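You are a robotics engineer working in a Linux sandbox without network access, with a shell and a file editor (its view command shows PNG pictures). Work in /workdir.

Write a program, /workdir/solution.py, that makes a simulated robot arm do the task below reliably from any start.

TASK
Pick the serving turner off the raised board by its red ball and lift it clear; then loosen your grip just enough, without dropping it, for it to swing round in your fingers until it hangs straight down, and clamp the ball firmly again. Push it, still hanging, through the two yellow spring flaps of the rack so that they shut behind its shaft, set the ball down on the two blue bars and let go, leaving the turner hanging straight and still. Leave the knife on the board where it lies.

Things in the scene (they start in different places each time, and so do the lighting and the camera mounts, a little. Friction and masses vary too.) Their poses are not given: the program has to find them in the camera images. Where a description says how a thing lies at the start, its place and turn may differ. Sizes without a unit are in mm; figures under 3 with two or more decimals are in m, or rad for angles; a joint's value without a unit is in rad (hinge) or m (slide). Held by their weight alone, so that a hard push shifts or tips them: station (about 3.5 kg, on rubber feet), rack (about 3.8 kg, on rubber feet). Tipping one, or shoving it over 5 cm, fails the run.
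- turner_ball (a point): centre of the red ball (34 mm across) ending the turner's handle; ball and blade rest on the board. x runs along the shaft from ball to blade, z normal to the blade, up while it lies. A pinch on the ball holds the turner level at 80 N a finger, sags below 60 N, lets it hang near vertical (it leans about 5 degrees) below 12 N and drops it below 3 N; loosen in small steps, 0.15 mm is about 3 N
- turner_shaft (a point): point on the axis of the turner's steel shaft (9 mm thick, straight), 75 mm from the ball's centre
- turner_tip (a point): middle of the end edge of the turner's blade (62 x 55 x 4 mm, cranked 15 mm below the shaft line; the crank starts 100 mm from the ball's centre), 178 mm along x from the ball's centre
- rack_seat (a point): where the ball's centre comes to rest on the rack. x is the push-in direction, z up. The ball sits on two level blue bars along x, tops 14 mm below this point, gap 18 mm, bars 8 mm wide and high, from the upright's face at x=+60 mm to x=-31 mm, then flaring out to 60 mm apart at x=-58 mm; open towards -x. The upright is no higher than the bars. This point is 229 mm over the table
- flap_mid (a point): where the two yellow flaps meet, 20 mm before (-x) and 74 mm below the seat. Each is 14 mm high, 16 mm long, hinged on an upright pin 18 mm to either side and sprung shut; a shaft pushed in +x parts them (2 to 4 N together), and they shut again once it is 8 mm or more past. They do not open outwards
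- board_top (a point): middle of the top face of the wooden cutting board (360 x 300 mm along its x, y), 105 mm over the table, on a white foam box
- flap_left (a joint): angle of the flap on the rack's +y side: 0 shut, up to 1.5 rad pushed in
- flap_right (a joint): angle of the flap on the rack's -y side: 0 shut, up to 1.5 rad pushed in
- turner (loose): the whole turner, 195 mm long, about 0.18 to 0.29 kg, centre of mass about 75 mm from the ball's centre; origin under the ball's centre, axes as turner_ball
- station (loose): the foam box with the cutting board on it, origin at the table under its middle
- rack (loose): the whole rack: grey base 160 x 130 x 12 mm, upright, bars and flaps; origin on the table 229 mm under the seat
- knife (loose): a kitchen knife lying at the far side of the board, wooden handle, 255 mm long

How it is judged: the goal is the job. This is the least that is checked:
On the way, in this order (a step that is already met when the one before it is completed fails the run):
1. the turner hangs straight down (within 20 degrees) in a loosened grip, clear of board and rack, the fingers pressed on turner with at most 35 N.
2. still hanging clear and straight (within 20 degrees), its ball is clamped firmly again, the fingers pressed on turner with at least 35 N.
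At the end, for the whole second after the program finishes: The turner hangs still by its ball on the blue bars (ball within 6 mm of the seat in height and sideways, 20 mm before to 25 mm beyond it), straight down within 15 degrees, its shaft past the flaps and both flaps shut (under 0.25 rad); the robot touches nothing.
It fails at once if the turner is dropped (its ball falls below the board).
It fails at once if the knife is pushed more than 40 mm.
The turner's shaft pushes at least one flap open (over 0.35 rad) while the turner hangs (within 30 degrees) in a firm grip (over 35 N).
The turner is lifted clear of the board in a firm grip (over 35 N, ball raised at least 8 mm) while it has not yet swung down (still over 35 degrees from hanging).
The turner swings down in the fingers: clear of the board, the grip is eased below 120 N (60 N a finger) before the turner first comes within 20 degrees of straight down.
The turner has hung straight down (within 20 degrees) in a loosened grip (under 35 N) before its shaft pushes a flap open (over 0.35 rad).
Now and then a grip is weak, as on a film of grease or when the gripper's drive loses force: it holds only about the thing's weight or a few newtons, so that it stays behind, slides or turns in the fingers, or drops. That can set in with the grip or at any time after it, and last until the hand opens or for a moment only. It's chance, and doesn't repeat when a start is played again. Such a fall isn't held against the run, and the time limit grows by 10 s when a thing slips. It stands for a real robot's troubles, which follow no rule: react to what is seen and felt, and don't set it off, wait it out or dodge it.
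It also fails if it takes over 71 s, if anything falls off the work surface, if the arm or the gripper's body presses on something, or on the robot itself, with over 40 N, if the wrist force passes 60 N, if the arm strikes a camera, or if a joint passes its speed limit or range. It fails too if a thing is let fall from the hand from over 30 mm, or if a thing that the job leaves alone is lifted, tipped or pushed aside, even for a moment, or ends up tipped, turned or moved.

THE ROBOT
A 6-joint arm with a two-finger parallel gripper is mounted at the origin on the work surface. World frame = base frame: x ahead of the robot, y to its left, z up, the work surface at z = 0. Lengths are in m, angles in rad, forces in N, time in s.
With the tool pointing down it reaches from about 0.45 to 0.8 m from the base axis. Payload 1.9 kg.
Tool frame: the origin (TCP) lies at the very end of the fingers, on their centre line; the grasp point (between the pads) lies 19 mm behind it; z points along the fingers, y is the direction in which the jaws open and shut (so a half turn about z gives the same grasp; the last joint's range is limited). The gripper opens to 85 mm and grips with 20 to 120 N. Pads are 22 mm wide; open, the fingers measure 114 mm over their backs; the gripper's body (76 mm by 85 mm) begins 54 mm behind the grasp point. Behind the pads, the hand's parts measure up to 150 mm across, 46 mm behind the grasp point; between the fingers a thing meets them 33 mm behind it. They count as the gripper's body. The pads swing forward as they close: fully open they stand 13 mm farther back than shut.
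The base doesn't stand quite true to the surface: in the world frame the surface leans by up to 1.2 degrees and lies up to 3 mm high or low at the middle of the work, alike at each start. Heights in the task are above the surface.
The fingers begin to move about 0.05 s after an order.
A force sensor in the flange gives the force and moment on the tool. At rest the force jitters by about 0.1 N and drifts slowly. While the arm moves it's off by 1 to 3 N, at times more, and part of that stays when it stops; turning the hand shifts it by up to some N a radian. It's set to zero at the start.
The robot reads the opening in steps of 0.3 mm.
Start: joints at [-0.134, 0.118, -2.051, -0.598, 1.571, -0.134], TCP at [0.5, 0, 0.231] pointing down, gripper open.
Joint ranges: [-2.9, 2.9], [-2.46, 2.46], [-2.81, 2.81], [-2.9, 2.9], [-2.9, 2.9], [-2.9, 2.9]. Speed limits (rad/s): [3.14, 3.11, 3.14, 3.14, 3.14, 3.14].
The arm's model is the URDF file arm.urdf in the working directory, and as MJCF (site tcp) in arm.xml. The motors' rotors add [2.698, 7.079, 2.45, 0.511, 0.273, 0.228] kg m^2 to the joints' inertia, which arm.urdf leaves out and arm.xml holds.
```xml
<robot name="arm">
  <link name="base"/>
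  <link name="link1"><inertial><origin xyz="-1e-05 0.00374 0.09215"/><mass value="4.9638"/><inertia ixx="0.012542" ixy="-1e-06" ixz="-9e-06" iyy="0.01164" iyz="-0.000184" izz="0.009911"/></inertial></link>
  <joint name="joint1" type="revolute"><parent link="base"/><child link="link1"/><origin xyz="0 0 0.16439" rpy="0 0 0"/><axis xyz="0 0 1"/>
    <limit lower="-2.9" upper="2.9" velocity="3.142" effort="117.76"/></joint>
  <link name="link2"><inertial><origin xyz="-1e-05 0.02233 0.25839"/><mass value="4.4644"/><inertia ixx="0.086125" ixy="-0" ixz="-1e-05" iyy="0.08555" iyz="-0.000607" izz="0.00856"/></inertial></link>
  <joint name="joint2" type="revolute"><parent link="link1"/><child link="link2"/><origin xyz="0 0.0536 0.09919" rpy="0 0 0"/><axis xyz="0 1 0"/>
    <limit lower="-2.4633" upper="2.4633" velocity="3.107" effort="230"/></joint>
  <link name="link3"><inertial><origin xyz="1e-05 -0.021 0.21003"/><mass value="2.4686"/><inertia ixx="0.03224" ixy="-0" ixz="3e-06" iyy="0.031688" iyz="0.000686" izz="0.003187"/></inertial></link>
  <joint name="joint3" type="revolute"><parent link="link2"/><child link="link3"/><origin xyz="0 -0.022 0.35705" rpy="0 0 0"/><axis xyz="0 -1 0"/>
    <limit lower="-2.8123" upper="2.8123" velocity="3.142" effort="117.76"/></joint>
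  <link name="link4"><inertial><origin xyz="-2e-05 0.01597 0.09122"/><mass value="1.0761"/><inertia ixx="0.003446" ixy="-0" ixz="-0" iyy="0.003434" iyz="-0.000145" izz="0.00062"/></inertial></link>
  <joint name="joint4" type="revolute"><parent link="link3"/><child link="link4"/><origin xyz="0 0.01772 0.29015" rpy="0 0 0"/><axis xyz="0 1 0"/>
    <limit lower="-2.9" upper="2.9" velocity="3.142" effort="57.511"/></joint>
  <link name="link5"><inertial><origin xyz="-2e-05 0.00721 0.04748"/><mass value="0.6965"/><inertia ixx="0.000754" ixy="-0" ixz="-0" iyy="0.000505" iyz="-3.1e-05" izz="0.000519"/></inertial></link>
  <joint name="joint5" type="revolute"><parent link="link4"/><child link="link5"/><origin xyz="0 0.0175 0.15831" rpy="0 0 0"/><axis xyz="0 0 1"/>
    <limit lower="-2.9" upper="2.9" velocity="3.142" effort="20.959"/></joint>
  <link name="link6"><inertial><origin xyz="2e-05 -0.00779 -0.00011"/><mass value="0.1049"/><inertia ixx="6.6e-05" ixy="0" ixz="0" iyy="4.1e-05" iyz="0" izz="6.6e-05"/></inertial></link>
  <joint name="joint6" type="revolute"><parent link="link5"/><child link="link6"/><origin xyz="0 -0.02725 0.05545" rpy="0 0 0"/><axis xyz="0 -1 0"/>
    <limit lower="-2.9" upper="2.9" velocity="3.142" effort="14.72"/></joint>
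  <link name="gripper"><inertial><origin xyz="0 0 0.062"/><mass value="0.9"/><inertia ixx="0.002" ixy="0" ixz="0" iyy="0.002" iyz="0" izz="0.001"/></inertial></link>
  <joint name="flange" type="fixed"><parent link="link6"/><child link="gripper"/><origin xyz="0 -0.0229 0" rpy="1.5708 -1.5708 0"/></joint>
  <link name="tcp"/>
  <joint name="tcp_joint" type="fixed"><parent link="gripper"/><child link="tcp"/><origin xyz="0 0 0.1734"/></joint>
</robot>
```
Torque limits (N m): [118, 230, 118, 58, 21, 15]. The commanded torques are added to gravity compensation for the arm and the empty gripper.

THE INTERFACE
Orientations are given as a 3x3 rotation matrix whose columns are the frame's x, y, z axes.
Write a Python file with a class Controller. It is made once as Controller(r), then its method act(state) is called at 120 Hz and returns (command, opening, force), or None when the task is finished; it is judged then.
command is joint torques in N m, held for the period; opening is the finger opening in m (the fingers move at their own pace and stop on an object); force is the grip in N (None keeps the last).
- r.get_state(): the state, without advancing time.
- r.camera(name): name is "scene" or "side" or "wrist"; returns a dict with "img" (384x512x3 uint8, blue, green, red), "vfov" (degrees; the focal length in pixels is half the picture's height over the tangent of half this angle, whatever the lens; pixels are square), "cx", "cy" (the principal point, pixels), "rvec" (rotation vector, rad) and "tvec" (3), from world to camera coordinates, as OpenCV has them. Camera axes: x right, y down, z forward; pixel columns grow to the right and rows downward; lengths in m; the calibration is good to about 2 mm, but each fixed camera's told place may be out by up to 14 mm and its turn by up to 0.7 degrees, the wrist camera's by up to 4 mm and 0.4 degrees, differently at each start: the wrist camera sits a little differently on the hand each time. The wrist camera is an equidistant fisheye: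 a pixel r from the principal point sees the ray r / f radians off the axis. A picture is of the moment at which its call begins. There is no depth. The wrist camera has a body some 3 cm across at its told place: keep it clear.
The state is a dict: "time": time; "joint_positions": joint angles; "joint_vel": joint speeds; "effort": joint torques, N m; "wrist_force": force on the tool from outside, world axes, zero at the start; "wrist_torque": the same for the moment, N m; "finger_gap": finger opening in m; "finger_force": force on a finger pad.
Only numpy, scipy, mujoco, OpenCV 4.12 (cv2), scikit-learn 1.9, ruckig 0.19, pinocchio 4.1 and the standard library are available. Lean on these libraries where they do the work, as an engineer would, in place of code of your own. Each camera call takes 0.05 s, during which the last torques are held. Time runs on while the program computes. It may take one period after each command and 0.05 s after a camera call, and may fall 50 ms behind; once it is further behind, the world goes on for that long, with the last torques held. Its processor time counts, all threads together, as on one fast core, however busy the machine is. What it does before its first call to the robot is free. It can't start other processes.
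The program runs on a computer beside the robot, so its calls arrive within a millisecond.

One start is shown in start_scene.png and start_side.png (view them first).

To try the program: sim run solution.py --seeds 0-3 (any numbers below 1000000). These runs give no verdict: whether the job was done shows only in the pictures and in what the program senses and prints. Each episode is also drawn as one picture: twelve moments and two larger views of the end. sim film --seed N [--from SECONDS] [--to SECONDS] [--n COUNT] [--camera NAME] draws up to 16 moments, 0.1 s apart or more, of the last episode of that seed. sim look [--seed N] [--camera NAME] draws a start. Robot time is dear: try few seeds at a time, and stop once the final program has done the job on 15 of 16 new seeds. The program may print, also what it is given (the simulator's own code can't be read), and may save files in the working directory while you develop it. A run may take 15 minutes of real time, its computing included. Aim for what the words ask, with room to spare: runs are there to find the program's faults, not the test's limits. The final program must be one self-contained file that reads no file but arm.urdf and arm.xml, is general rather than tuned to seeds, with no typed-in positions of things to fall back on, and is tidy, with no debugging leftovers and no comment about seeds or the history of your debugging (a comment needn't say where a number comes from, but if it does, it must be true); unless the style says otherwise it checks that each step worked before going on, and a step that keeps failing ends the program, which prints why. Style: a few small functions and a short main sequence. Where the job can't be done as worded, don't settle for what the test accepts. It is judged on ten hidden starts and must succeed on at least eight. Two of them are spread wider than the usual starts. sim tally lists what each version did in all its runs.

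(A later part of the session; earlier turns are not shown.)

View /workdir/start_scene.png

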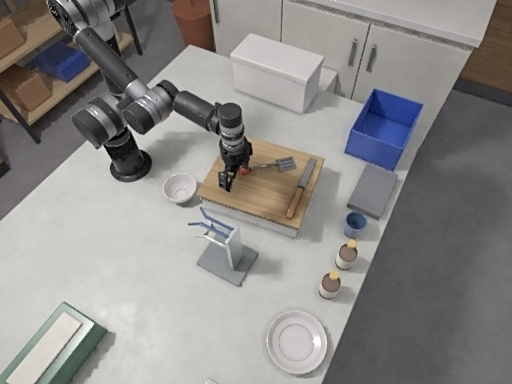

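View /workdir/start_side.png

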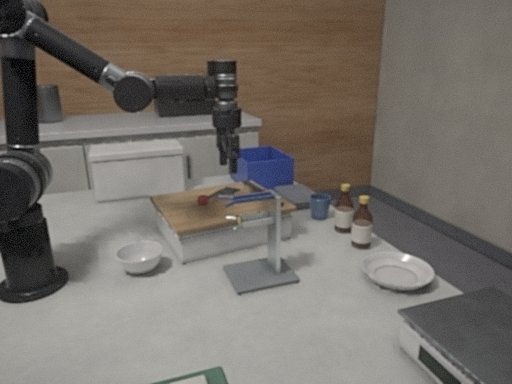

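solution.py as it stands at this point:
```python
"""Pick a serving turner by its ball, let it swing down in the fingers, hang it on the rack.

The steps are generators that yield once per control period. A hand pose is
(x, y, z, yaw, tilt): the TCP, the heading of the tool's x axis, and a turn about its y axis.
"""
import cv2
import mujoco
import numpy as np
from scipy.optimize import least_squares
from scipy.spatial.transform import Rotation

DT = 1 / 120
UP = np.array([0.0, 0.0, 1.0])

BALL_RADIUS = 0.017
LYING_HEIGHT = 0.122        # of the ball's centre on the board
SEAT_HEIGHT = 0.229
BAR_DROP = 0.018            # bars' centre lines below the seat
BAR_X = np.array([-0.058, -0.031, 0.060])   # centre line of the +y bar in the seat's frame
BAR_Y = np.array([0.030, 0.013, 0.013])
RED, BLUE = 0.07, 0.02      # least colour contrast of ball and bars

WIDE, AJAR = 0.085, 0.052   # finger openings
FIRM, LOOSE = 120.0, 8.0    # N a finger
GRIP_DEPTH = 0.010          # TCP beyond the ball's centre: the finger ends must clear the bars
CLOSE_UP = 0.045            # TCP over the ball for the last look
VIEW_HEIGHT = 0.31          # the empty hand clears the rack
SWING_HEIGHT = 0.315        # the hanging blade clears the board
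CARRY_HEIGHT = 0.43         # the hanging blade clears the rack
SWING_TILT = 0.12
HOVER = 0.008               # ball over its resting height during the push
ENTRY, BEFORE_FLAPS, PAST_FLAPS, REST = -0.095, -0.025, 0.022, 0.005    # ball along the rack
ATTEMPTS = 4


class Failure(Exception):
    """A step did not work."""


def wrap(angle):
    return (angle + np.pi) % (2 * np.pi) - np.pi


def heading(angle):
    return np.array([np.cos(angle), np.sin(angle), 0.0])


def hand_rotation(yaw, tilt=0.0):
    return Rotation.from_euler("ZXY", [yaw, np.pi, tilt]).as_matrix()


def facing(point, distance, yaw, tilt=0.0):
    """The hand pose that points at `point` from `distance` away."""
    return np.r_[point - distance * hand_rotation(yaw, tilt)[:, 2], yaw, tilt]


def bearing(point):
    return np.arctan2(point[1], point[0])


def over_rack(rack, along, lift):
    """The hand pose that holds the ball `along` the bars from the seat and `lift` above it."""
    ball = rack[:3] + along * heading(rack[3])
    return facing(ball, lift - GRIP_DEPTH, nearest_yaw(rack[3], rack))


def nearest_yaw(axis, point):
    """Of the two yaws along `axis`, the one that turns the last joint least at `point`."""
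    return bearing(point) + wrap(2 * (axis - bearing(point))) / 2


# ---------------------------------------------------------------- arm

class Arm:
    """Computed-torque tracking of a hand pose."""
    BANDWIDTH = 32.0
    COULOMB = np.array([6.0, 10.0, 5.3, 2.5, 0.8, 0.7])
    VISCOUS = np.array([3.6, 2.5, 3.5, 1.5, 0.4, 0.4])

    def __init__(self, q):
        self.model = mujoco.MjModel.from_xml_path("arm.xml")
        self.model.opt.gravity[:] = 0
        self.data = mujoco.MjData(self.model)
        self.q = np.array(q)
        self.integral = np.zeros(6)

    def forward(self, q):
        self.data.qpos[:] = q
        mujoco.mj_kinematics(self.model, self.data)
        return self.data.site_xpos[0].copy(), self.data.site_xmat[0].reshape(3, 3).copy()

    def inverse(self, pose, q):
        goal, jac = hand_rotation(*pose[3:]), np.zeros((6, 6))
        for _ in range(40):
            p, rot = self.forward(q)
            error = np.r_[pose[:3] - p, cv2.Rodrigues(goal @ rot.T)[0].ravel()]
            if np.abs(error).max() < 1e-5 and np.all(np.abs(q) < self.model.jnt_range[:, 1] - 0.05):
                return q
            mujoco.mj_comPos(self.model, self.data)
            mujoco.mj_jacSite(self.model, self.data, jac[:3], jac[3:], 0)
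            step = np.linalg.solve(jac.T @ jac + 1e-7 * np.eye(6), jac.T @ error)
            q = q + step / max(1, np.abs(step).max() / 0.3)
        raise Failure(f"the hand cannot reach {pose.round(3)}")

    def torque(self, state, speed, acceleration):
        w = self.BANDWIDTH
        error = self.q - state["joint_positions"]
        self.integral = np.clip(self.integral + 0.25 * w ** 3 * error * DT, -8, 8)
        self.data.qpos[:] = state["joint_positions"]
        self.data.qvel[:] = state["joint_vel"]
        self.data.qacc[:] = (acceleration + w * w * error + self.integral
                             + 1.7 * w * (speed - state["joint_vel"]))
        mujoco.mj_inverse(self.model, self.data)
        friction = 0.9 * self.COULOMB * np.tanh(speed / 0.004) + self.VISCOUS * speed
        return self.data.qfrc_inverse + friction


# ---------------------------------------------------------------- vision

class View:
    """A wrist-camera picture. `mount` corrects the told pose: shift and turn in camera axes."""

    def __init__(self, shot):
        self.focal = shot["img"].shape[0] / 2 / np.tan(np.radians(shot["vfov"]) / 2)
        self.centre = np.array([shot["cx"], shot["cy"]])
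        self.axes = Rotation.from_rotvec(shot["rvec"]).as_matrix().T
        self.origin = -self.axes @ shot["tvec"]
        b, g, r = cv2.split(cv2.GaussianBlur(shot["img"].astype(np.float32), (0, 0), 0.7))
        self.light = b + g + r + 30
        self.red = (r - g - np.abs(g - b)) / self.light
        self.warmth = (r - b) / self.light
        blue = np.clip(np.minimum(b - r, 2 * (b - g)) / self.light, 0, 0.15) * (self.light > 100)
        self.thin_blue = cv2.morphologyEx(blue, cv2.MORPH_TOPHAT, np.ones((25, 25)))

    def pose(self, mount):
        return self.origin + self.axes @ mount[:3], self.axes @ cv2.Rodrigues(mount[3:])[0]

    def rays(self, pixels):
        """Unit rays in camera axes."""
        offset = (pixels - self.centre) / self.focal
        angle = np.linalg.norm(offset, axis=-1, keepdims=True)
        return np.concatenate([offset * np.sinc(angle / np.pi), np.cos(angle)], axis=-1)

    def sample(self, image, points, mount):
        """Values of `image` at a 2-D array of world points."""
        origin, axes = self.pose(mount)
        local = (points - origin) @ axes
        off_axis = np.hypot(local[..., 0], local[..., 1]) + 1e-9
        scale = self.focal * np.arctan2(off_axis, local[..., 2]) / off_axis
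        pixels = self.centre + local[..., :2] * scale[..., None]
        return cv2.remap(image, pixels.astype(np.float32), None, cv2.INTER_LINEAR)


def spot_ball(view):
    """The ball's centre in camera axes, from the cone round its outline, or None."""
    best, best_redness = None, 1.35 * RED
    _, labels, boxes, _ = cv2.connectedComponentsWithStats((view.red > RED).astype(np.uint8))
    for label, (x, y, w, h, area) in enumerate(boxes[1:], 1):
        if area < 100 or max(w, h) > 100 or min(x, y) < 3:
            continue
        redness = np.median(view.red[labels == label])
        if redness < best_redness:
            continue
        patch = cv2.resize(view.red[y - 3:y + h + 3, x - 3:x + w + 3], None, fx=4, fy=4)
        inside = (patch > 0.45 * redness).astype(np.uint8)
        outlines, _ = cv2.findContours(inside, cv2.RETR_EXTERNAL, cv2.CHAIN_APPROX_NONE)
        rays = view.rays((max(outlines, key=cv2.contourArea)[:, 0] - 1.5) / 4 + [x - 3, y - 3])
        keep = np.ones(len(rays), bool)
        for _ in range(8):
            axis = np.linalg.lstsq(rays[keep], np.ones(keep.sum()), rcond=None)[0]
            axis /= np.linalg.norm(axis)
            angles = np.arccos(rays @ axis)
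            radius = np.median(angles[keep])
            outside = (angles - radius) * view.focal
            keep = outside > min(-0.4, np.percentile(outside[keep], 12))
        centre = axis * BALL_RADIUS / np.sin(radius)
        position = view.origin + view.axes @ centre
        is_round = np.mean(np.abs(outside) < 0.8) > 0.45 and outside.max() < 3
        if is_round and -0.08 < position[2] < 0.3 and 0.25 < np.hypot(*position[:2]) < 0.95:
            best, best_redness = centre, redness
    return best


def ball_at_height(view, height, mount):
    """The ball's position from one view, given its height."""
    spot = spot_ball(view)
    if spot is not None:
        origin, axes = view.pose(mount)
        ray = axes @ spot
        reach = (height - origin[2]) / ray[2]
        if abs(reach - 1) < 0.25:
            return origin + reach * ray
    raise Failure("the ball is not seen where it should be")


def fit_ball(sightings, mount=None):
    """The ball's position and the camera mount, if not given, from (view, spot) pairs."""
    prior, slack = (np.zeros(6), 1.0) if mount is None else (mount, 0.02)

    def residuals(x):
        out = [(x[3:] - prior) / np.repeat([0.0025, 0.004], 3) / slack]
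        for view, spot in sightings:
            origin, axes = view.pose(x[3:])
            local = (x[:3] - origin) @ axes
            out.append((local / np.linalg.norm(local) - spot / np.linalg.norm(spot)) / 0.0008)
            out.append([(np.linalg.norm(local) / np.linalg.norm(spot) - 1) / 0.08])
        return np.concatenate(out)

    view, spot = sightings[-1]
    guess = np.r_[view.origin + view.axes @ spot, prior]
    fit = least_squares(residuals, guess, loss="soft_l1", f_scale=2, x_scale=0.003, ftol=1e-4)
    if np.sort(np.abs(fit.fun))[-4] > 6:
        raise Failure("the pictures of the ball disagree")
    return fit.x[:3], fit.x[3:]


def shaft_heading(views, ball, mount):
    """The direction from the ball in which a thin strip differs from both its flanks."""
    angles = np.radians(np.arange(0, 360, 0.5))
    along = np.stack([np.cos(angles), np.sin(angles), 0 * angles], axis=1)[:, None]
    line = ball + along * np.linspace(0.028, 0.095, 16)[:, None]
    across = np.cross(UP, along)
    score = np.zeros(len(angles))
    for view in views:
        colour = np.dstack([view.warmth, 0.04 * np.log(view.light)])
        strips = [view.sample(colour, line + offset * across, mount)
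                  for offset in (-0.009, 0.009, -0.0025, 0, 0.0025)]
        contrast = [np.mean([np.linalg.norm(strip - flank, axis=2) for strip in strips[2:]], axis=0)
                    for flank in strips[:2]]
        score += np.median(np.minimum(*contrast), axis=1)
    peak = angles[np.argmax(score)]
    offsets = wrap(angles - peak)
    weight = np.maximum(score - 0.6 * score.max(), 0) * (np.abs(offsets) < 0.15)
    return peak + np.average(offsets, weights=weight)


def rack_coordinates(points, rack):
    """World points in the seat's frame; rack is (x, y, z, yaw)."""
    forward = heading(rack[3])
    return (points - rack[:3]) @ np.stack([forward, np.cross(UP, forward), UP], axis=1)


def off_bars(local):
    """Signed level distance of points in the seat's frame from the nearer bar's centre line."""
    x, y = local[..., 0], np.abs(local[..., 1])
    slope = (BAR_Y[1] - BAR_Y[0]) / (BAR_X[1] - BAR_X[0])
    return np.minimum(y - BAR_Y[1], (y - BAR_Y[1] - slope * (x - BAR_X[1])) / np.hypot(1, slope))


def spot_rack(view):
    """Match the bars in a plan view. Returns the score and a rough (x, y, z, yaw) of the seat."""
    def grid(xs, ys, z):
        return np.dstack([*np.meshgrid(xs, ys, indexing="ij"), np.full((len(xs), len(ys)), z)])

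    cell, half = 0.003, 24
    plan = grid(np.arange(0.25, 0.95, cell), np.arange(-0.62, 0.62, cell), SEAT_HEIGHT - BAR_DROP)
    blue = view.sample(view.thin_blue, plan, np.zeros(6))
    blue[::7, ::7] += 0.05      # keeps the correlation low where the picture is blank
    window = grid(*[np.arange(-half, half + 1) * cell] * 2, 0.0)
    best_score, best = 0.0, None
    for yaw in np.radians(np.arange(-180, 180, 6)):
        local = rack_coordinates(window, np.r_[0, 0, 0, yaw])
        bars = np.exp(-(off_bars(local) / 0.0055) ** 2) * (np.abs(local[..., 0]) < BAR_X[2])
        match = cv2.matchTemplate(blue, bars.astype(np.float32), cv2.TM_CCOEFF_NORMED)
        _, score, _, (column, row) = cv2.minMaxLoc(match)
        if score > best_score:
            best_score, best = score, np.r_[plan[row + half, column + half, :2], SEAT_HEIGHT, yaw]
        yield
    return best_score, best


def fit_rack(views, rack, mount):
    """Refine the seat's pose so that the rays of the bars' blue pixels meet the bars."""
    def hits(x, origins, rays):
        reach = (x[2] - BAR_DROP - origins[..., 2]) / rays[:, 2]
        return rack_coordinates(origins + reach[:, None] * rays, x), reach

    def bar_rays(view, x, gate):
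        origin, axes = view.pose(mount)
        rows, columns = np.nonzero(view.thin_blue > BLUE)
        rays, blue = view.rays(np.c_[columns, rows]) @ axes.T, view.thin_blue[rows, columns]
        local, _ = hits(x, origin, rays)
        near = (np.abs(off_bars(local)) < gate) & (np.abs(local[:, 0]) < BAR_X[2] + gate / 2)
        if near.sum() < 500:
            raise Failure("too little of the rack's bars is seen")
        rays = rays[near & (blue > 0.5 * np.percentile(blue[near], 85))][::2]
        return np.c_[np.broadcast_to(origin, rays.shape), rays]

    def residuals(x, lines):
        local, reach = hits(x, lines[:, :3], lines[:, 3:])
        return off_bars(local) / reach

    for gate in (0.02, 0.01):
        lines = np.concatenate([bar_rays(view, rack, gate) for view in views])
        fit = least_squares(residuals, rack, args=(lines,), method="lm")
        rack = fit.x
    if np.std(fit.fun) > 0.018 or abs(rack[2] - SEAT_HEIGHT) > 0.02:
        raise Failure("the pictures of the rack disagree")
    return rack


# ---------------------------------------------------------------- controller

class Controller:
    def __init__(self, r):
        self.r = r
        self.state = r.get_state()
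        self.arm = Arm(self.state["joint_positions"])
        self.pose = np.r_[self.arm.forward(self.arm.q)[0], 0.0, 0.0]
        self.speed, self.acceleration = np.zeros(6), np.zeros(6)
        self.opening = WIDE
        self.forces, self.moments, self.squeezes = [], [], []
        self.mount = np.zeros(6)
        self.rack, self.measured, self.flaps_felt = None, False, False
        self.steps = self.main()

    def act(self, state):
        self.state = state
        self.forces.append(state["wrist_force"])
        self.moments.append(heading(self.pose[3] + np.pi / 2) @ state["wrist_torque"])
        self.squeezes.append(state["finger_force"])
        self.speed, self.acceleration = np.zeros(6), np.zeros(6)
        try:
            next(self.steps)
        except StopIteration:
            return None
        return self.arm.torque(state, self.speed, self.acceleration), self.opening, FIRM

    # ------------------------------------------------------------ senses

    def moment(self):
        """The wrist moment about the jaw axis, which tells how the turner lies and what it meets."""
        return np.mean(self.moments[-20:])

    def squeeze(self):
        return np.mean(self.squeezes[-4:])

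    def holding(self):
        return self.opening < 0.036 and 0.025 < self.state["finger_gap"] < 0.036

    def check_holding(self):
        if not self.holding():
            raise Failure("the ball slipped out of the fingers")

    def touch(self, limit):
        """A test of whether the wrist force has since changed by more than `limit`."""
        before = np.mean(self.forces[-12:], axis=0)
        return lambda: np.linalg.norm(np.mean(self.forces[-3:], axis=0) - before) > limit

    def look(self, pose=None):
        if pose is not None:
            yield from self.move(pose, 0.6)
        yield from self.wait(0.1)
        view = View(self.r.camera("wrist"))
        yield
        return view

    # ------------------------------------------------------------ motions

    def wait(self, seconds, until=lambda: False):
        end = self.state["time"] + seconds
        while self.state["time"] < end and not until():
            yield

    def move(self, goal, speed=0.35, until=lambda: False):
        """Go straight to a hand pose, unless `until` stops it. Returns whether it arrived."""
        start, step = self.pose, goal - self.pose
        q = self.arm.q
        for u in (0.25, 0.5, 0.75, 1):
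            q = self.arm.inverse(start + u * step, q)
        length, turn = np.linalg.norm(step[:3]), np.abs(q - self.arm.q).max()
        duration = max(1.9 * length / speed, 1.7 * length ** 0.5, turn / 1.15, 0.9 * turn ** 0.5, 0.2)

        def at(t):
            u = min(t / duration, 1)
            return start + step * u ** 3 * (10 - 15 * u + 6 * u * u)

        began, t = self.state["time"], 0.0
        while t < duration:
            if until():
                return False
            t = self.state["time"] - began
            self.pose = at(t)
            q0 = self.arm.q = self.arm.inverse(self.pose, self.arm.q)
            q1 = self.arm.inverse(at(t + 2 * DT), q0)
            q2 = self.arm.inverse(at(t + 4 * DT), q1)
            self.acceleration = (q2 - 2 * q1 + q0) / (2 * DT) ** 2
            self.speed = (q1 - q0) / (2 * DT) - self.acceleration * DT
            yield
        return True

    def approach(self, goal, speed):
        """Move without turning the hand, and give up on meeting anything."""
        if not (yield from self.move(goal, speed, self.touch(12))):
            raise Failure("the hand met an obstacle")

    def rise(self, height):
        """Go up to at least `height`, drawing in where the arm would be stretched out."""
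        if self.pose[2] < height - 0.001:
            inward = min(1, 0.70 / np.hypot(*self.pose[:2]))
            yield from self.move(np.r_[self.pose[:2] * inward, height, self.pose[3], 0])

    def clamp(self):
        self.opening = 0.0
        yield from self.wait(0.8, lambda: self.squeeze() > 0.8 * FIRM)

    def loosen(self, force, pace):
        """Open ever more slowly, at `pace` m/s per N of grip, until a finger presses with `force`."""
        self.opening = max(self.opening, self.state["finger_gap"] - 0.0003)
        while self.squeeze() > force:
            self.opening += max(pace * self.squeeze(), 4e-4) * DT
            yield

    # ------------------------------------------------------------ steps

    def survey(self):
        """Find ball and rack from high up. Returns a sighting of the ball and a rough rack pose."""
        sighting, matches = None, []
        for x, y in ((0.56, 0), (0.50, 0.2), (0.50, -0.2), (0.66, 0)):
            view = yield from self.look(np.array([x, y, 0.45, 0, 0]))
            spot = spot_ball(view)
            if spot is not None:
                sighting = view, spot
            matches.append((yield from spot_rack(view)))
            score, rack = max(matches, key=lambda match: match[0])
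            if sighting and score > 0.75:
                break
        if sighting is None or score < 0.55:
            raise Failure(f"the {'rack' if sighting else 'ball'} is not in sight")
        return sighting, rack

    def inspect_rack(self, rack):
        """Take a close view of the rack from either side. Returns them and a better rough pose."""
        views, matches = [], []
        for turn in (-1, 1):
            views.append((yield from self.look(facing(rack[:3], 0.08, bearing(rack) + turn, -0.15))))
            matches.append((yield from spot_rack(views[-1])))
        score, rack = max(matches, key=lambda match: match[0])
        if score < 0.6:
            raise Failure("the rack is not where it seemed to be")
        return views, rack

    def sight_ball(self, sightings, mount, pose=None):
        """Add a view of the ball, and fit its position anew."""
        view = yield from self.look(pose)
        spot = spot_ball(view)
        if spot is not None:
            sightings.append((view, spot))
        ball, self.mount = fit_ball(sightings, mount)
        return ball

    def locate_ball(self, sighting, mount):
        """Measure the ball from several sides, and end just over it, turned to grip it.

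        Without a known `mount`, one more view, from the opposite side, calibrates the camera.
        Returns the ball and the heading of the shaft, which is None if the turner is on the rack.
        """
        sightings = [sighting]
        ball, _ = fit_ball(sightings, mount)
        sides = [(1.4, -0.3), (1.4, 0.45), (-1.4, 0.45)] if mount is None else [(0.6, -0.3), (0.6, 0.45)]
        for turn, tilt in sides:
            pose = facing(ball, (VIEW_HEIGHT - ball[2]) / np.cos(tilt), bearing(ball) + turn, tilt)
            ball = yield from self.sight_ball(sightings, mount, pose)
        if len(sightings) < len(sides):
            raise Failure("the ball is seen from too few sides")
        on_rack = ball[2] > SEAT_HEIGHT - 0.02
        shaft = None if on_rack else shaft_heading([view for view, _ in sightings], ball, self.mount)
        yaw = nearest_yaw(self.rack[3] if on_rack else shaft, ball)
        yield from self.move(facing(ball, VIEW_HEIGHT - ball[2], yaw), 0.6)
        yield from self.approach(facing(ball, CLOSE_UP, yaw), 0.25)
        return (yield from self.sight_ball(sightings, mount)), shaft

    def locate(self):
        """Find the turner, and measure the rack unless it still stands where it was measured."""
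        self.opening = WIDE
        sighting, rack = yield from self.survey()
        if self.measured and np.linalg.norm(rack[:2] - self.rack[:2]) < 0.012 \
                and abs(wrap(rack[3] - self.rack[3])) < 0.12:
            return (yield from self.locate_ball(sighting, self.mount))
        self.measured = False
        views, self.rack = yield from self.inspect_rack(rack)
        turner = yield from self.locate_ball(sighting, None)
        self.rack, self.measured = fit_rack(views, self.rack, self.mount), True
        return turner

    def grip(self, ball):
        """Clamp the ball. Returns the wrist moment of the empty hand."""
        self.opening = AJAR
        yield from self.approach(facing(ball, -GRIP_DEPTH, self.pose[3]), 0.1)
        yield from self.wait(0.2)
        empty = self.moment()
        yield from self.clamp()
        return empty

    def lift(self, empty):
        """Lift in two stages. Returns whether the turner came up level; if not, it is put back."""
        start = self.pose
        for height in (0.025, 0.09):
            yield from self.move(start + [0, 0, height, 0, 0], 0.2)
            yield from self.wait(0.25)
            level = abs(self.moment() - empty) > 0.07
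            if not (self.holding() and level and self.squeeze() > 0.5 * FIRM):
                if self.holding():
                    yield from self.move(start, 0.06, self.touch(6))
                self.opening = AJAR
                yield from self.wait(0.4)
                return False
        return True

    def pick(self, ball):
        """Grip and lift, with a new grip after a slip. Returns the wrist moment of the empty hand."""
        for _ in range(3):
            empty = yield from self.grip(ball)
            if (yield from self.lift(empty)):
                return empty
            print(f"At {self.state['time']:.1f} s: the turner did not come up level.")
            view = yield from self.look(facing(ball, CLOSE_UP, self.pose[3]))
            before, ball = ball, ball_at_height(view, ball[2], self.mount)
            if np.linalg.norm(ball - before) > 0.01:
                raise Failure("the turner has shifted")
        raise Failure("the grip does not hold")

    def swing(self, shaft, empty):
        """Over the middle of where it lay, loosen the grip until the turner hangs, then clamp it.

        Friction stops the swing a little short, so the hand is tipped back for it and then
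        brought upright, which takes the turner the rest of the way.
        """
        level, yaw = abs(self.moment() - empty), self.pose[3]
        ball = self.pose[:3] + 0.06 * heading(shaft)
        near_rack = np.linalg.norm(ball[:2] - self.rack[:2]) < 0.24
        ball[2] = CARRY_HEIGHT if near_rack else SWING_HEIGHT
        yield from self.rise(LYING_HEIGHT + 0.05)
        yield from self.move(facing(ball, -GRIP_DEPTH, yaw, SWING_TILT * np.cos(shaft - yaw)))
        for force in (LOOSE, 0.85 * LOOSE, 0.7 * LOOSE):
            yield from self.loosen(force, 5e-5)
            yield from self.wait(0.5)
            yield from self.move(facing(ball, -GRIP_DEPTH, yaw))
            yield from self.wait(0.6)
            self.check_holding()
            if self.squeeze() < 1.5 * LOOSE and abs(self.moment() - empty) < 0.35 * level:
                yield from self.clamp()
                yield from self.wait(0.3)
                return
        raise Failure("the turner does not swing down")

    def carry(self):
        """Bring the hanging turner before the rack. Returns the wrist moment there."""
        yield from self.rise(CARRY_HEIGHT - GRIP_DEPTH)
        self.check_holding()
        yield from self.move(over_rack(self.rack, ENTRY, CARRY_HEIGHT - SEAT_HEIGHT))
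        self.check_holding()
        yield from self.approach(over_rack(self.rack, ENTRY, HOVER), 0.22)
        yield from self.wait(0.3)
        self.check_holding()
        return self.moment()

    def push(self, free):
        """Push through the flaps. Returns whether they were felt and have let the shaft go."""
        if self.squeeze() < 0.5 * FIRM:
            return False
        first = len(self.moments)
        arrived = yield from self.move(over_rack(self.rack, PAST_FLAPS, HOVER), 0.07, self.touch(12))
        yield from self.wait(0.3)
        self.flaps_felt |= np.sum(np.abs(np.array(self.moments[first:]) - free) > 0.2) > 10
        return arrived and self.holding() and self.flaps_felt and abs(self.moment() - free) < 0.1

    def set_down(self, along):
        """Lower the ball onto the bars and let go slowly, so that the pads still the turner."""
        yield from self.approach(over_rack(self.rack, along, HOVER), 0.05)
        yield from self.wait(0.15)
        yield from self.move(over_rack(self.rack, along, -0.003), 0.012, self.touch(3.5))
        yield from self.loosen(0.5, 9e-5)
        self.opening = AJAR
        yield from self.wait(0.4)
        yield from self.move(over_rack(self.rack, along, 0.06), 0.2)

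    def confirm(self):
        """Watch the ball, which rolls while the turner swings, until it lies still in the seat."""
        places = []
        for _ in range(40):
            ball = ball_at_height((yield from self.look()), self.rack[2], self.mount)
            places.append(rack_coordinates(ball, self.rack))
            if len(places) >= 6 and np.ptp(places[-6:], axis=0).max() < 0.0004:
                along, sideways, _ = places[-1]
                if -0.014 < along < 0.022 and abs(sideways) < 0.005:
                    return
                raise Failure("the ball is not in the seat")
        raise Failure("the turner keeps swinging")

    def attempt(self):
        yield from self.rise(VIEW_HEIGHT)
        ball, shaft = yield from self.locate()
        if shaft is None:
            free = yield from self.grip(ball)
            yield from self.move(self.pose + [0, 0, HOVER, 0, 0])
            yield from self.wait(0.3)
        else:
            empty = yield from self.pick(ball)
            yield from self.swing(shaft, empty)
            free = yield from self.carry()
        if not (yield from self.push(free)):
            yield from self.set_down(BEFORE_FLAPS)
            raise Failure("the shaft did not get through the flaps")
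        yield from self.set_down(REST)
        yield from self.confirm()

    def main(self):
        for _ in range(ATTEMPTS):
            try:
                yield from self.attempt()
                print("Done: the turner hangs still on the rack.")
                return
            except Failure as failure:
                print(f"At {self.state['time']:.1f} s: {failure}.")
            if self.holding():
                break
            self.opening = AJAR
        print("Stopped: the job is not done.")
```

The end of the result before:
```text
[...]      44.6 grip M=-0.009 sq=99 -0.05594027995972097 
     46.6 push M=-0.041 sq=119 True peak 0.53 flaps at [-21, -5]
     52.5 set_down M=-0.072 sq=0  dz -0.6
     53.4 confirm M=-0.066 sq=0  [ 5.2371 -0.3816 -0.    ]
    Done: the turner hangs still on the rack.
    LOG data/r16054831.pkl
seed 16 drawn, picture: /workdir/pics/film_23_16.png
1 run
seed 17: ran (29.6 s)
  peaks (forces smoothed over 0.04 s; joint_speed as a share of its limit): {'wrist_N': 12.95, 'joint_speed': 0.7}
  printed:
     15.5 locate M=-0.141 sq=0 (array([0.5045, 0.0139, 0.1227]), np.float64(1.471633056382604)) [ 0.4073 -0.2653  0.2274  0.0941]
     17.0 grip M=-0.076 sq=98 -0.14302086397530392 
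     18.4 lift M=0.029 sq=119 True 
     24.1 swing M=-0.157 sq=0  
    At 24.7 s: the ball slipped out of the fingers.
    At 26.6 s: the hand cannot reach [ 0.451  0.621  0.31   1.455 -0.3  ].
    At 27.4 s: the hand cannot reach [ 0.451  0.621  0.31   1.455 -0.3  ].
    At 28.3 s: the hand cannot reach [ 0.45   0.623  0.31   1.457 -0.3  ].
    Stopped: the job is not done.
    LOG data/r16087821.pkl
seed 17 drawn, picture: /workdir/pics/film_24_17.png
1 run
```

```bash
cd /workdir; python3 - <<'EOF'
s=open('solution.py').read()
s=s.replace('''        sides = [(1.4, -0.3), (1.4, 0.45), (-1.4, 0.45)] if mount is None else [(0.6, -0.3), (0.6, 0.45)]
''','''        sides = [(1.4, -0.3), (1.4, 0.45)] + ([(-1.4, 0.45)] if mount is None else [])
''').replace("self.sight_ball(sightings, mount, pose)","self.sight_ball(sightings, mount, drawn_in(pose))")
s=s.replace('''def over_rack(''','''def drawn_in(pose):
    """The pose, moved towards the base if the raised arm would be stretched out there."""
    return np.r_[pose[:2] * min(1, 0.72 / np.hypot(*pose[:2])), pose[2:]]


def over_rack(''')
s=s.replace('''        """Go up to at least `height`, drawing in where the arm would be stretched out."""
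''','').replace('''            inward = min(1, 0.70 / np.hypot(*self.pose[:2]))
            yield from self.move(np.r_[self.pose[:2] * inward, height, self.pose[3], 0])
''','''            yield from self.move(drawn_in(np.r_[self.pose[:2], height, self.pose[3], 0]))
''')
s=s.replace('''                yield from self.wait(0.3)
                return
        raise Failure("the turner does not swing''','''                yield from self.wait(0.3)
                self.check_holding()
                return
        raise Failure("the turner does not swing''')
s=s.replace("SWING_TILT = 0.12\n","SWING_TILT = 0.12           # rad that the hand is tipped back during the swing\n")
open('solution.py','w').write(s)
EOF
cat solution.py; awk 'length>105' solution.py
```

```text
"""Pick a serving turner by its ball, let it swing down in the fingers, hang it on the rack.

The steps are generators that yield once per control period. A hand pose is
(x, y, z, yaw, tilt): the TCP, the heading of the tool's x axis, and a turn about its y axis.
"""
import cv2
import mujoco
import numpy as np
from scipy.optimize import least_squares
from scipy.spatial.transform import Rotation

DT = 1 / 120
UP = np.array([0.0, 0.0, 1.0])

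BALL_RADIUS = 0.017
LYING_HEIGHT = 0.122        # of the ball's centre on the board
SEAT_HEIGHT = 0.229
BAR_DROP = 0.018            # bars' centre lines below the seat
BAR_X = np.array([-0.058, -0.031, 0.060])   # centre line of the +y bar in the seat's frame
BAR_Y = np.array([0.030, 0.013, 0.013])
RED, BLUE = 0.07, 0.02      # least colour contrast of ball and bars

WIDE, AJAR = 0.085, 0.052   # finger openings
FIRM, LOOSE = 120.0, 8.0    # N a finger
GRIP_DEPTH = 0.010          # TCP beyond the ball's centre: the finger ends must clear the bars
CLOSE_UP = 0.045            # TCP over the ball for the last look
VIEW_HEIGHT = 0.31          # the empty hand clears the rack
SWING_HEIGHT = 0.315        # the hanging blade clears the board
CARRY_HEIGHT = 0.43         # the hanging blade clears the rack
SWING_TILT = 0.12           # rad that the hand is tipped back during the swing
HOVER = 0.008               # ball over its resting height during the push
ENTRY, BEFORE_FLAPS, PAST_FLAPS, REST = -0.095, -0.025, 0.022, 0.005    # ball along the rack
ATTEMPTS = 4


class Failure(Exception):
    """A step did not work."""


def wrap(angle):
    return (angle + np.pi) % (2 * np.pi) - np.pi


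def heading(angle):
    return np.array([np.cos(angle), np.sin(angle), 0.0])


def hand_rotation(yaw, tilt=0.0):
    return Rotation.from_euler("ZXY", [yaw, np.pi, tilt]).as_matrix()


def facing(point, distance, yaw, tilt=0.0):
    """The hand pose that points at `point` from `distance` away."""
    return np.r_[point - distance * hand_rotation(yaw, tilt)[:, 2], yaw, tilt]


def bearing(point):
    return np.arctan2(point[1], point[0])


def drawn_in(pose):
    """The pose, moved towards the base if the raised arm would be stretched out there."""
    return np.r_[pose[:2] * min(1, 0.72 / np.hypot(*pose[:2])), pose[2:]]


def over_rack(rack, along, lift):
    """The hand pose that holds the ball `along` the bars from the seat and `lift` above it."""
    ball = rack[:3] + along * heading(rack[3])
    return facing(ball, lift - GRIP_DEPTH, nearest_yaw(rack[3], rack))


def nearest_yaw(axis, point):
    """Of the two yaws along `axis`, the one that turns the last joint least at `point`."""
    return bearing(point) + wrap(2 * (axis - bearing(point))) / 2


# ---------------------------------------------------------------- arm

class Arm:
    """Computed-torque tracking of a hand pose."""
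    BANDWIDTH = 32.0
    COULOMB = np.array([6.0, 10.0, 5.3, 2.5, 0.8, 0.7])
    VISCOUS = np.array([3.6, 2.5, 3.5, 1.5, 0.4, 0.4])

    def __init__(self, q):
        self.model = mujoco.MjModel.from_xml_path("arm.xml")
        self.model.opt.gravity[:] = 0
        self.data = mujoco.MjData(self.model)
        self.q = np.array(q)
        self.integral = np.zeros(6)

    def forward(self, q):
        self.data.qpos[:] = q
        mujoco.mj_kinematics(self.model, self.data)
        return self.data.site_xpos[0].copy(), self.data.site_xmat[0].reshape(3, 3).copy()

    def inverse(self, pose, q):
        goal, jac = hand_rotation(*pose[3:]), np.zeros((6, 6))
        for _ in range(40):
            p, rot = self.forward(q)
            error = np.r_[pose[:3] - p, cv2.Rodrigues(goal @ rot.T)[0].ravel()]
            if np.abs(error).max() < 1e-5 and np.all(np.abs(q) < self.model.jnt_range[:, 1] - 0.05):
                return q
            mujoco.mj_comPos(self.model, self.data)
            mujoco.mj_jacSite(self.model, self.data, jac[:3], jac[3:], 0)
            step = np.linalg.solve(jac.T @ jac + 1e-7 * np.eye(6), jac.T @ error)
            q = q + step / max(1, np.abs(step).max() / 0.3)
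        raise Failure(f"the hand cannot reach {pose.round(3)}")

    def torque(self, state, speed, acceleration):
        w = self.BANDWIDTH
        error = self.q - state["joint_positions"]
        self.integral = np.clip(self.integral + 0.25 * w ** 3 * error * DT, -8, 8)
        self.data.qpos[:] = state["joint_positions"]
        self.data.qvel[:] = state["joint_vel"]
        self.data.qacc[:] = (acceleration + w * w * error + self.integral
                             + 1.7 * w * (speed - state["joint_vel"]))
        mujoco.mj_inverse(self.model, self.data)
        friction = 0.9 * self.COULOMB * np.tanh(speed / 0.004) + self.VISCOUS * speed
        return self.data.qfrc_inverse + friction


# ---------------------------------------------------------------- vision

class View:
    """A wrist-camera picture. `mount` corrects the told pose: shift and turn in camera axes."""

    def __init__(self, shot):
        self.focal = shot["img"].shape[0] / 2 / np.tan(np.radians(shot["vfov"]) / 2)
        self.centre = np.array([shot["cx"], shot["cy"]])
        self.axes = Rotation.from_rotvec(shot["rvec"]).as_matrix().T
        self.origin = -self.axes @ shot["tvec"]
        b, g, r = cv2.split(cv2.GaussianBlur(shot["img"].astype(np.float32), (0, 0), 0.7))
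        self.light = b + g + r + 30
        self.red = (r - g - np.abs(g - b)) / self.light
        self.warmth = (r - b) / self.light
        blue = np.clip(np.minimum(b - r, 2 * (b - g)) / self.light, 0, 0.15) * (self.light > 100)
        self.thin_blue = cv2.morphologyEx(blue, cv2.MORPH_TOPHAT, np.ones((25, 25)))

    def pose(self, mount):
        return self.origin + self.axes @ mount[:3], self.axes @ cv2.Rodrigues(mount[3:])[0]

    def rays(self, pixels):
        """Unit rays in camera axes."""
        offset = (pixels - self.centre) / self.focal
        angle = np.linalg.norm(offset, axis=-1, keepdims=True)
        return np.concatenate([offset * np.sinc(angle / np.pi), np.cos(angle)], axis=-1)

    def sample(self, image, points, mount):
        """Values of `image` at a 2-D array of world points."""
        origin, axes = self.pose(mount)
        local = (points - origin) @ axes
        off_axis = np.hypot(local[..., 0], local[..., 1]) + 1e-9
        scale = self.focal * np.arctan2(off_axis, local[..., 2]) / off_axis
        pixels = self.centre + local[..., :2] * scale[..., None]
        return cv2.remap(image, pixels.astype(np.float32), None, cv2.INTER_LINEAR)


def spot_ball(view):
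    """The ball's centre in camera axes, from the cone round its outline, or None."""
    best, best_redness = None, 1.35 * RED
    _, labels, boxes, _ = cv2.connectedComponentsWithStats((view.red > RED).astype(np.uint8))
    for label, (x, y, w, h, area) in enumerate(boxes[1:], 1):
        if area < 100 or max(w, h) > 100 or min(x, y) < 3:
            continue
        redness = np.median(view.red[labels == label])
        if redness < best_redness:
            continue
        patch = cv2.resize(view.red[y - 3:y + h + 3, x - 3:x + w + 3], None, fx=4, fy=4)
        inside = (patch > 0.45 * redness).astype(np.uint8)
        outlines, _ = cv2.findContours(inside, cv2.RETR_EXTERNAL, cv2.CHAIN_APPROX_NONE)
        rays = view.rays((max(outlines, key=cv2.contourArea)[:, 0] - 1.5) / 4 + [x - 3, y - 3])
        keep = np.ones(len(rays), bool)
        for _ in range(8):
            axis = np.linalg.lstsq(rays[keep], np.ones(keep.sum()), rcond=None)[0]
            axis /= np.linalg.norm(axis)
            angles = np.arccos(rays @ axis)
            radius = np.median(angles[keep])
            outside = (angles - radius) * view.focal
            keep = outside > min(-0.4, np.percentile(outside[keep], 12))
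        centre = axis * BALL_RADIUS / np.sin(radius)
        position = view.origin + view.axes @ centre
        is_round = np.mean(np.abs(outside) < 0.8) > 0.45 and outside.max() < 3
        if is_round and -0.08 < position[2] < 0.3 and 0.25 < np.hypot(*position[:2]) < 0.95:
            best, best_redness = centre, redness
    return best


def ball_at_height(view, height, mount):
    """The ball's position from one view, given its height."""
    spot = spot_ball(view)
    if spot is not None:
        origin, axes = view.pose(mount)
        ray = axes @ spot
        reach = (height - origin[2]) / ray[2]
        if abs(reach - 1) < 0.25:
            return origin + reach * ray
    raise Failure("the ball is not seen where it should be")


def fit_ball(sightings, mount=None):
    """The ball's position and the camera mount, if not given, from (view, spot) pairs."""
    prior, slack = (np.zeros(6), 1.0) if mount is None else (mount, 0.02)

    def residuals(x):
        out = [(x[3:] - prior) / np.repeat([0.0025, 0.004], 3) / slack]
        for view, spot in sightings:
            origin, axes = view.pose(x[3:])
            local = (x[:3] - origin) @ axes
            out.append((local / np.linalg.norm(local) - spot / np.linalg.norm(spot)) / 0.0008)
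            out.append([(np.linalg.norm(local) / np.linalg.norm(spot) - 1) / 0.08])
        return np.concatenate(out)

    view, spot = sightings[-1]
    guess = np.r_[view.origin + view.axes @ spot, prior]
    fit = least_squares(residuals, guess, loss="soft_l1", f_scale=2, x_scale=0.003, ftol=1e-4)
    if np.sort(np.abs(fit.fun))[-4] > 6:
        raise Failure("the pictures of the ball disagree")
    return fit.x[:3], fit.x[3:]


def shaft_heading(views, ball, mount):
    """The direction from the ball in which a thin strip differs from both its flanks."""
    angles = np.radians(np.arange(0, 360, 0.5))
    along = np.stack([np.cos(angles), np.sin(angles), 0 * angles], axis=1)[:, None]
    line = ball + along * np.linspace(0.028, 0.095, 16)[:, None]
    across = np.cross(UP, along)
    score = np.zeros(len(angles))
    for view in views:
        colour = np.dstack([view.warmth, 0.04 * np.log(view.light)])
        strips = [view.sample(colour, line + offset * across, mount)
                  for offset in (-0.009, 0.009, -0.0025, 0, 0.0025)]
        contrast = [np.mean([np.linalg.norm(strip - flank, axis=2) for strip in strips[2:]], axis=0)
                    for flank in strips[:2]]
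        score += np.median(np.minimum(*contrast), axis=1)
    peak = angles[np.argmax(score)]
    offsets = wrap(angles - peak)
    weight = np.maximum(score - 0.6 * score.max(), 0) * (np.abs(offsets) < 0.15)
    return peak + np.average(offsets, weights=weight)


def rack_coordinates(points, rack):
    """World points in the seat's frame; rack is (x, y, z, yaw)."""
    forward = heading(rack[3])
    return (points - rack[:3]) @ np.stack([forward, np.cross(UP, forward), UP], axis=1)


def off_bars(local):
    """Signed level distance of points in the seat's frame from the nearer bar's centre line."""
    x, y = local[..., 0], np.abs(local[..., 1])
    slope = (BAR_Y[1] - BAR_Y[0]) / (BAR_X[1] - BAR_X[0])
    return np.minimum(y - BAR_Y[1], (y - BAR_Y[1] - slope * (x - BAR_X[1])) / np.hypot(1, slope))


def spot_rack(view):
    """Match the bars in a plan view. Returns the score and a rough (x, y, z, yaw) of the seat."""
    def grid(xs, ys, z):
        return np.dstack([*np.meshgrid(xs, ys, indexing="ij"), np.full((len(xs), len(ys)), z)])

    cell, half = 0.003, 24
    plan = grid(np.arange(0.25, 0.95, cell), np.arange(-0.62, 0.62, cell), SEAT_HEIGHT - BAR_DROP)
    blue = view.sample(view.thin_blue, plan, np.zeros(6))
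    blue[::7, ::7] += 0.05      # keeps the correlation low where the picture is blank
    window = grid(*[np.arange(-half, half + 1) * cell] * 2, 0.0)
    best_score, best = 0.0, None
    for yaw in np.radians(np.arange(-180, 180, 6)):
        local = rack_coordinates(window, np.r_[0, 0, 0, yaw])
        bars = np.exp(-(off_bars(local) / 0.0055) ** 2) * (np.abs(local[..., 0]) < BAR_X[2])
        match = cv2.matchTemplate(blue, bars.astype(np.float32), cv2.TM_CCOEFF_NORMED)
        _, score, _, (column, row) = cv2.minMaxLoc(match)
        if score > best_score:
            best_score, best = score, np.r_[plan[row + half, column + half, :2], SEAT_HEIGHT, yaw]
        yield
    return best_score, best


def fit_rack(views, rack, mount):
    """Refine the seat's pose so that the rays of the bars' blue pixels meet the bars."""
    def hits(x, origins, rays):
        reach = (x[2] - BAR_DROP - origins[..., 2]) / rays[:, 2]
        return rack_coordinates(origins + reach[:, None] * rays, x), reach

    def bar_rays(view, x, gate):
        origin, axes = view.pose(mount)
        rows, columns = np.nonzero(view.thin_blue > BLUE)
        rays, blue = view.rays(np.c_[columns, rows]) @ axes.T, view.thin_blue[rows, columns]
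        local, _ = hits(x, origin, rays)
        near = (np.abs(off_bars(local)) < gate) & (np.abs(local[:, 0]) < BAR_X[2] + gate / 2)
        if near.sum() < 500:
            raise Failure("too little of the rack's bars is seen")
        rays = rays[near & (blue > 0.5 * np.percentile(blue[near], 85))][::2]
        return np.c_[np.broadcast_to(origin, rays.shape), rays]

    def residuals(x, lines):
        local, reach = hits(x, lines[:, :3], lines[:, 3:])
        return off_bars(local) / reach

    for gate in (0.02, 0.01):
        lines = np.concatenate([bar_rays(view, rack, gate) for view in views])
        fit = least_squares(residuals, rack, args=(lines,), method="lm")
        rack = fit.x
    if np.std(fit.fun) > 0.018 or abs(rack[2] - SEAT_HEIGHT) > 0.02:
        raise Failure("the pictures of the rack disagree")
    return rack


# ---------------------------------------------------------------- controller

class Controller:
    def __init__(self, r):
        self.r = r
        self.state = r.get_state()
        self.arm = Arm(self.state["joint_positions"])
        self.pose = np.r_[self.arm.forward(self.arm.q)[0], 0.0, 0.0]
        self.speed, self.acceleration = np.zeros(6), np.zeros(6)
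        self.opening = WIDE
        self.forces, self.moments, self.squeezes = [], [], []
        self.mount = np.zeros(6)
        self.rack, self.measured, self.flaps_felt = None, False, False
        self.steps = self.main()

    def act(self, state):
        self.state = state
        self.forces.append(state["wrist_force"])
        self.moments.append(heading(self.pose[3] + np.pi / 2) @ state["wrist_torque"])
        self.squeezes.append(state["finger_force"])
        self.speed, self.acceleration = np.zeros(6), np.zeros(6)
        try:
            next(self.steps)
        except StopIteration:
            return None
        return self.arm.torque(state, self.speed, self.acceleration), self.opening, FIRM

    # ------------------------------------------------------------ senses

    def moment(self):
        """The wrist moment about the jaw axis, which tells how the turner lies and what it meets."""
        return np.mean(self.moments[-20:])

    def squeeze(self):
        return np.mean(self.squeezes[-4:])

    def holding(self):
        return self.opening < 0.036 and 0.025 < self.state["finger_gap"] < 0.036

    def check_holding(self):
        if not self.holding():
            raise Failure("the ball slipped out of the fingers")

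    def touch(self, limit):
        """A test of whether the wrist force has since changed by more than `limit`."""
        before = np.mean(self.forces[-12:], axis=0)
        return lambda: np.linalg.norm(np.mean(self.forces[-3:], axis=0) - before) > limit

    def look(self, pose=None):
        if pose is not None:
            yield from self.move(pose, 0.6)
        yield from self.wait(0.1)
        view = View(self.r.camera("wrist"))
        yield
        return view

    # ------------------------------------------------------------ motions

    def wait(self, seconds, until=lambda: False):
        end = self.state["time"] + seconds
        while self.state["time"] < end and not until():
            yield

    def move(self, goal, speed=0.35, until=lambda: False):
        """Go straight to a hand pose, unless `until` stops it. Returns whether it arrived."""
        start, step = self.pose, goal - self.pose
        q = self.arm.q
        for u in (0.25, 0.5, 0.75, 1):
            q = self.arm.inverse(start + u * step, q)
        length, turn = np.linalg.norm(step[:3]), np.abs(q - self.arm.q).max()
        duration = max(1.9 * length / speed, 1.7 * length ** 0.5, turn / 1.15, 0.9 * turn ** 0.5, 0.2)

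        def at(t):
            u = min(t / duration, 1)
            return start + step * u ** 3 * (10 - 15 * u + 6 * u * u)

        began, t = self.state["time"], 0.0
        while t < duration:
            if until():
                return False
            t = self.state["time"] - began
            self.pose = at(t)
            q0 = self.arm.q = self.arm.inverse(self.pose, self.arm.q)
            q1 = self.arm.inverse(at(t + 2 * DT), q0)
            q2 = self.arm.inverse(at(t + 4 * DT), q1)
            self.acceleration = (q2 - 2 * q1 + q0) / (2 * DT) ** 2
            self.speed = (q1 - q0) / (2 * DT) - self.acceleration * DT
            yield
        return True

    def approach(self, goal, speed):
        """Move without turning the hand, and give up on meeting anything."""
        if not (yield from self.move(goal, speed, self.touch(12))):
            raise Failure("the hand met an obstacle")

    def rise(self, height):
        if self.pose[2] < height - 0.001:
            yield from self.move(drawn_in(np.r_[self.pose[:2], height, self.pose[3], 0]))

    def clamp(self):
        self.opening = 0.0
        yield from self.wait(0.8, lambda: self.squeeze() > 0.8 * FIRM)

    def loosen(self, force, pace):
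        """Open ever more slowly, at `pace` m/s per N of grip, until a finger presses with `force`."""
        self.opening = max(self.opening, self.state["finger_gap"] - 0.0003)
        while self.squeeze() > force:
            self.opening += max(pace * self.squeeze(), 4e-4) * DT
            yield

    # ------------------------------------------------------------ steps

    def survey(self):
        """Find ball and rack from high up. Returns a sighting of the ball and a rough rack pose."""
        sighting, matches = None, []
        for x, y in ((0.56, 0), (0.50, 0.2), (0.50, -0.2), (0.66, 0)):
            view = yield from self.look(np.array([x, y, 0.45, 0, 0]))
            spot = spot_ball(view)
            if spot is not None:
                sighting = view, spot
            matches.append((yield from spot_rack(view)))
            score, rack = max(matches, key=lambda match: match[0])
            if sighting and score > 0.75:
                break
        if sighting is None or score < 0.55:
            raise Failure(f"the {'rack' if sighting else 'ball'} is not in sight")
        return sighting, rack

    def inspect_rack(self, rack):
        """Take a close view of the rack from either side. Returns them and a better rough pose."""
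        views, matches = [], []
        for turn in (-1, 1):
            views.append((yield from self.look(facing(rack[:3], 0.08, bearing(rack) + turn, -0.15))))
            matches.append((yield from spot_rack(views[-1])))
        score, rack = max(matches, key=lambda match: match[0])
        if score < 0.6:
            raise Failure("the rack is not where it seemed to be")
        return views, rack

    def sight_ball(self, sightings, mount, pose=None):
        """Add a view of the ball, and fit its position anew."""
        view = yield from self.look(pose)
        spot = spot_ball(view)
        if spot is not None:
            sightings.append((view, spot))
        ball, self.mount = fit_ball(sightings, mount)
        return ball

    def locate_ball(self, sighting, mount):
        """Measure the ball from several sides, and end just over it, turned to grip it.

        Without a known `mount`, one more view, from the opposite side, calibrates the camera.
        Returns the ball and the heading of the shaft, which is None if the turner is on the rack.
        """
        sightings = [sighting]
        ball, _ = fit_ball(sightings, mount)
        sides = [(1.4, -0.3), (1.4, 0.45)] + ([(-1.4, 0.45)] if mount is None else [])
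        for turn, tilt in sides:
            pose = facing(ball, (VIEW_HEIGHT - ball[2]) / np.cos(tilt), bearing(ball) + turn, tilt)
            ball = yield from self.sight_ball(sightings, mount, drawn_in(pose))
        if len(sightings) < len(sides):
            raise Failure("the ball is seen from too few sides")
        on_rack = ball[2] > SEAT_HEIGHT - 0.02
        shaft = None if on_rack else shaft_heading([view for view, _ in sightings], ball, self.mount)
        yaw = nearest_yaw(self.rack[3] if on_rack else shaft, ball)
        yield from self.move(facing(ball, VIEW_HEIGHT - ball[2], yaw), 0.6)
        yield from self.approach(facing(ball, CLOSE_UP, yaw), 0.25)
        return (yield from self.sight_ball(sightings, mount)), shaft

    def locate(self):
        """Find the turner, and measure the rack unless it still stands where it was measured."""
        self.opening = WIDE
        sighting, rack = yield from self.survey()
        if self.measured and np.linalg.norm(rack[:2] - self.rack[:2]) < 0.012 \
                and abs(wrap(rack[3] - self.rack[3])) < 0.12:
            return (yield from self.locate_ball(sighting, self.mount))
        self.measured = False
        views, self.rack = yield from self.inspect_rack(rack)
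        turner = yield from self.locate_ball(sighting, None)
        self.rack, self.measured = fit_rack(views, self.rack, self.mount), True
        return turner

    def grip(self, ball):
        """Clamp the ball. Returns the wrist moment of the empty hand."""
        self.opening = AJAR
        yield from self.approach(facing(ball, -GRIP_DEPTH, self.pose[3]), 0.1)
        yield from self.wait(0.2)
        empty = self.moment()
        yield from self.clamp()
        return empty

    def lift(self, empty):
        """Lift in two stages. Returns whether the turner came up level; if not, it is put back."""
        start = self.pose
        for height in (0.025, 0.09):
            yield from self.move(start + [0, 0, height, 0, 0], 0.2)
            yield from self.wait(0.25)
            level = abs(self.moment() - empty) > 0.07
            if not (self.holding() and level and self.squeeze() > 0.5 * FIRM):
                if self.holding():
                    yield from self.move(start, 0.06, self.touch(6))
                self.opening = AJAR
                yield from self.wait(0.4)
                return False
        return True

    def pick(self, ball):
        """Grip and lift, with a new grip after a slip. Returns the wrist moment of the empty hand."""
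        for _ in range(3):
            empty = yield from self.grip(ball)
            if (yield from self.lift(empty)):
                return empty
            print(f"At {self.state['time']:.1f} s: the turner did not come up level.")
            view = yield from self.look(facing(ball, CLOSE_UP, self.pose[3]))
            before, ball = ball, ball_at_height(view, ball[2], self.mount)
            if np.linalg.norm(ball - before) > 0.01:
                raise Failure("the turner has shifted")
        raise Failure("the grip does not hold")

    def swing(self, shaft, empty):
        """Over the middle of where it lay, loosen the grip until the turner hangs, then clamp it.

        Friction stops the swing a little short, so the hand is tipped back for it and then
        brought upright, which takes the turner the rest of the way.
        """
        level, yaw = abs(self.moment() - empty), self.pose[3]
        ball = self.pose[:3] + 0.06 * heading(shaft)
        near_rack = np.linalg.norm(ball[:2] - self.rack[:2]) < 0.24
        ball[2] = CARRY_HEIGHT if near_rack else SWING_HEIGHT
        yield from self.rise(LYING_HEIGHT + 0.05)
        yield from self.move(facing(ball, -GRIP_DEPTH, yaw, SWING_TILT * np.cos(shaft - yaw)))
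        for force in (LOOSE, 0.85 * LOOSE, 0.7 * LOOSE):
            yield from self.loosen(force, 5e-5)
            yield from self.wait(0.5)
            yield from self.move(facing(ball, -GRIP_DEPTH, yaw))
            yield from self.wait(0.6)
            self.check_holding()
            if self.squeeze() < 1.5 * LOOSE and abs(self.moment() - empty) < 0.35 * level:
                yield from self.clamp()
                yield from self.wait(0.3)
                self.check_holding()
                return
        raise Failure("the turner does not swing down")

    def carry(self):
        """Bring the hanging turner before the rack. Returns the wrist moment there."""
        yield from self.rise(CARRY_HEIGHT - GRIP_DEPTH)
        self.check_holding()
        yield from self.move(over_rack(self.rack, ENTRY, CARRY_HEIGHT - SEAT_HEIGHT))
        self.check_holding()
        yield from self.approach(over_rack(self.rack, ENTRY, HOVER), 0.22)
        yield from self.wait(0.3)
        self.check_holding()
        return self.moment()

    def push(self, free):
        """Push through the flaps. Returns whether they were felt and have let the shaft go."""
        if self.squeeze() < 0.5 * FIRM:
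            return False
        first = len(self.moments)
        arrived = yield from self.move(over_rack(self.rack, PAST_FLAPS, HOVER), 0.07, self.touch(12))
        yield from self.wait(0.3)
        self.flaps_felt |= np.sum(np.abs(np.array(self.moments[first:]) - free) > 0.2) > 10
        return arrived and self.holding() and self.flaps_felt and abs(self.moment() - free) < 0.1

    def set_down(self, along):
        """Lower the ball onto the bars and let go slowly, so that the pads still the turner."""
        yield from self.approach(over_rack(self.rack, along, HOVER), 0.05)
        yield from self.wait(0.15)
        yield from self.move(over_rack(self.rack, along, -0.003), 0.012, self.touch(3.5))
        yield from self.loosen(0.5, 9e-5)
        self.opening = AJAR
        yield from self.wait(0.4)
        yield from self.move(over_rack(self.rack, along, 0.06), 0.2)

    def confirm(self):
        """Watch the ball, which rolls while the turner swings, until it lies still in the seat."""
        places = []
        for _ in range(40):
            ball = ball_at_height((yield from self.look()), self.rack[2], self.mount)
            places.append(rack_coordinates(ball, self.rack))
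            if len(places) >= 6 and np.ptp(places[-6:], axis=0).max() < 0.0004:
                along, sideways, _ = places[-1]
                if -0.014 < along < 0.022 and abs(sideways) < 0.005:
                    return
                raise Failure("the ball is not in the seat")
        raise Failure("the turner keeps swinging")

    def attempt(self):
        yield from self.rise(VIEW_HEIGHT)
        ball, shaft = yield from self.locate()
        if shaft is None:
            free = yield from self.grip(ball)
            yield from self.move(self.pose + [0, 0, HOVER, 0, 0])
            yield from self.wait(0.3)
        else:
            empty = yield from self.pick(ball)
            yield from self.swing(shaft, empty)
            free = yield from self.carry()
        if not (yield from self.push(free)):
            yield from self.set_down(BEFORE_FLAPS)
            raise Failure("the shaft did not get through the flaps")
        yield from self.set_down(REST)
        yield from self.confirm()

    def main(self):
        for _ in range(ATTEMPTS):
            try:
                yield from self.attempt()
                print("Done: the turner hangs still on the rack.")
                return
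            except Failure as failure:
                print(f"At {self.state['time']:.1f} s: {failure}.")
            if self.holding():
                break
            self.opening = AJAR
        print("Stopped: the job is not done.")
```

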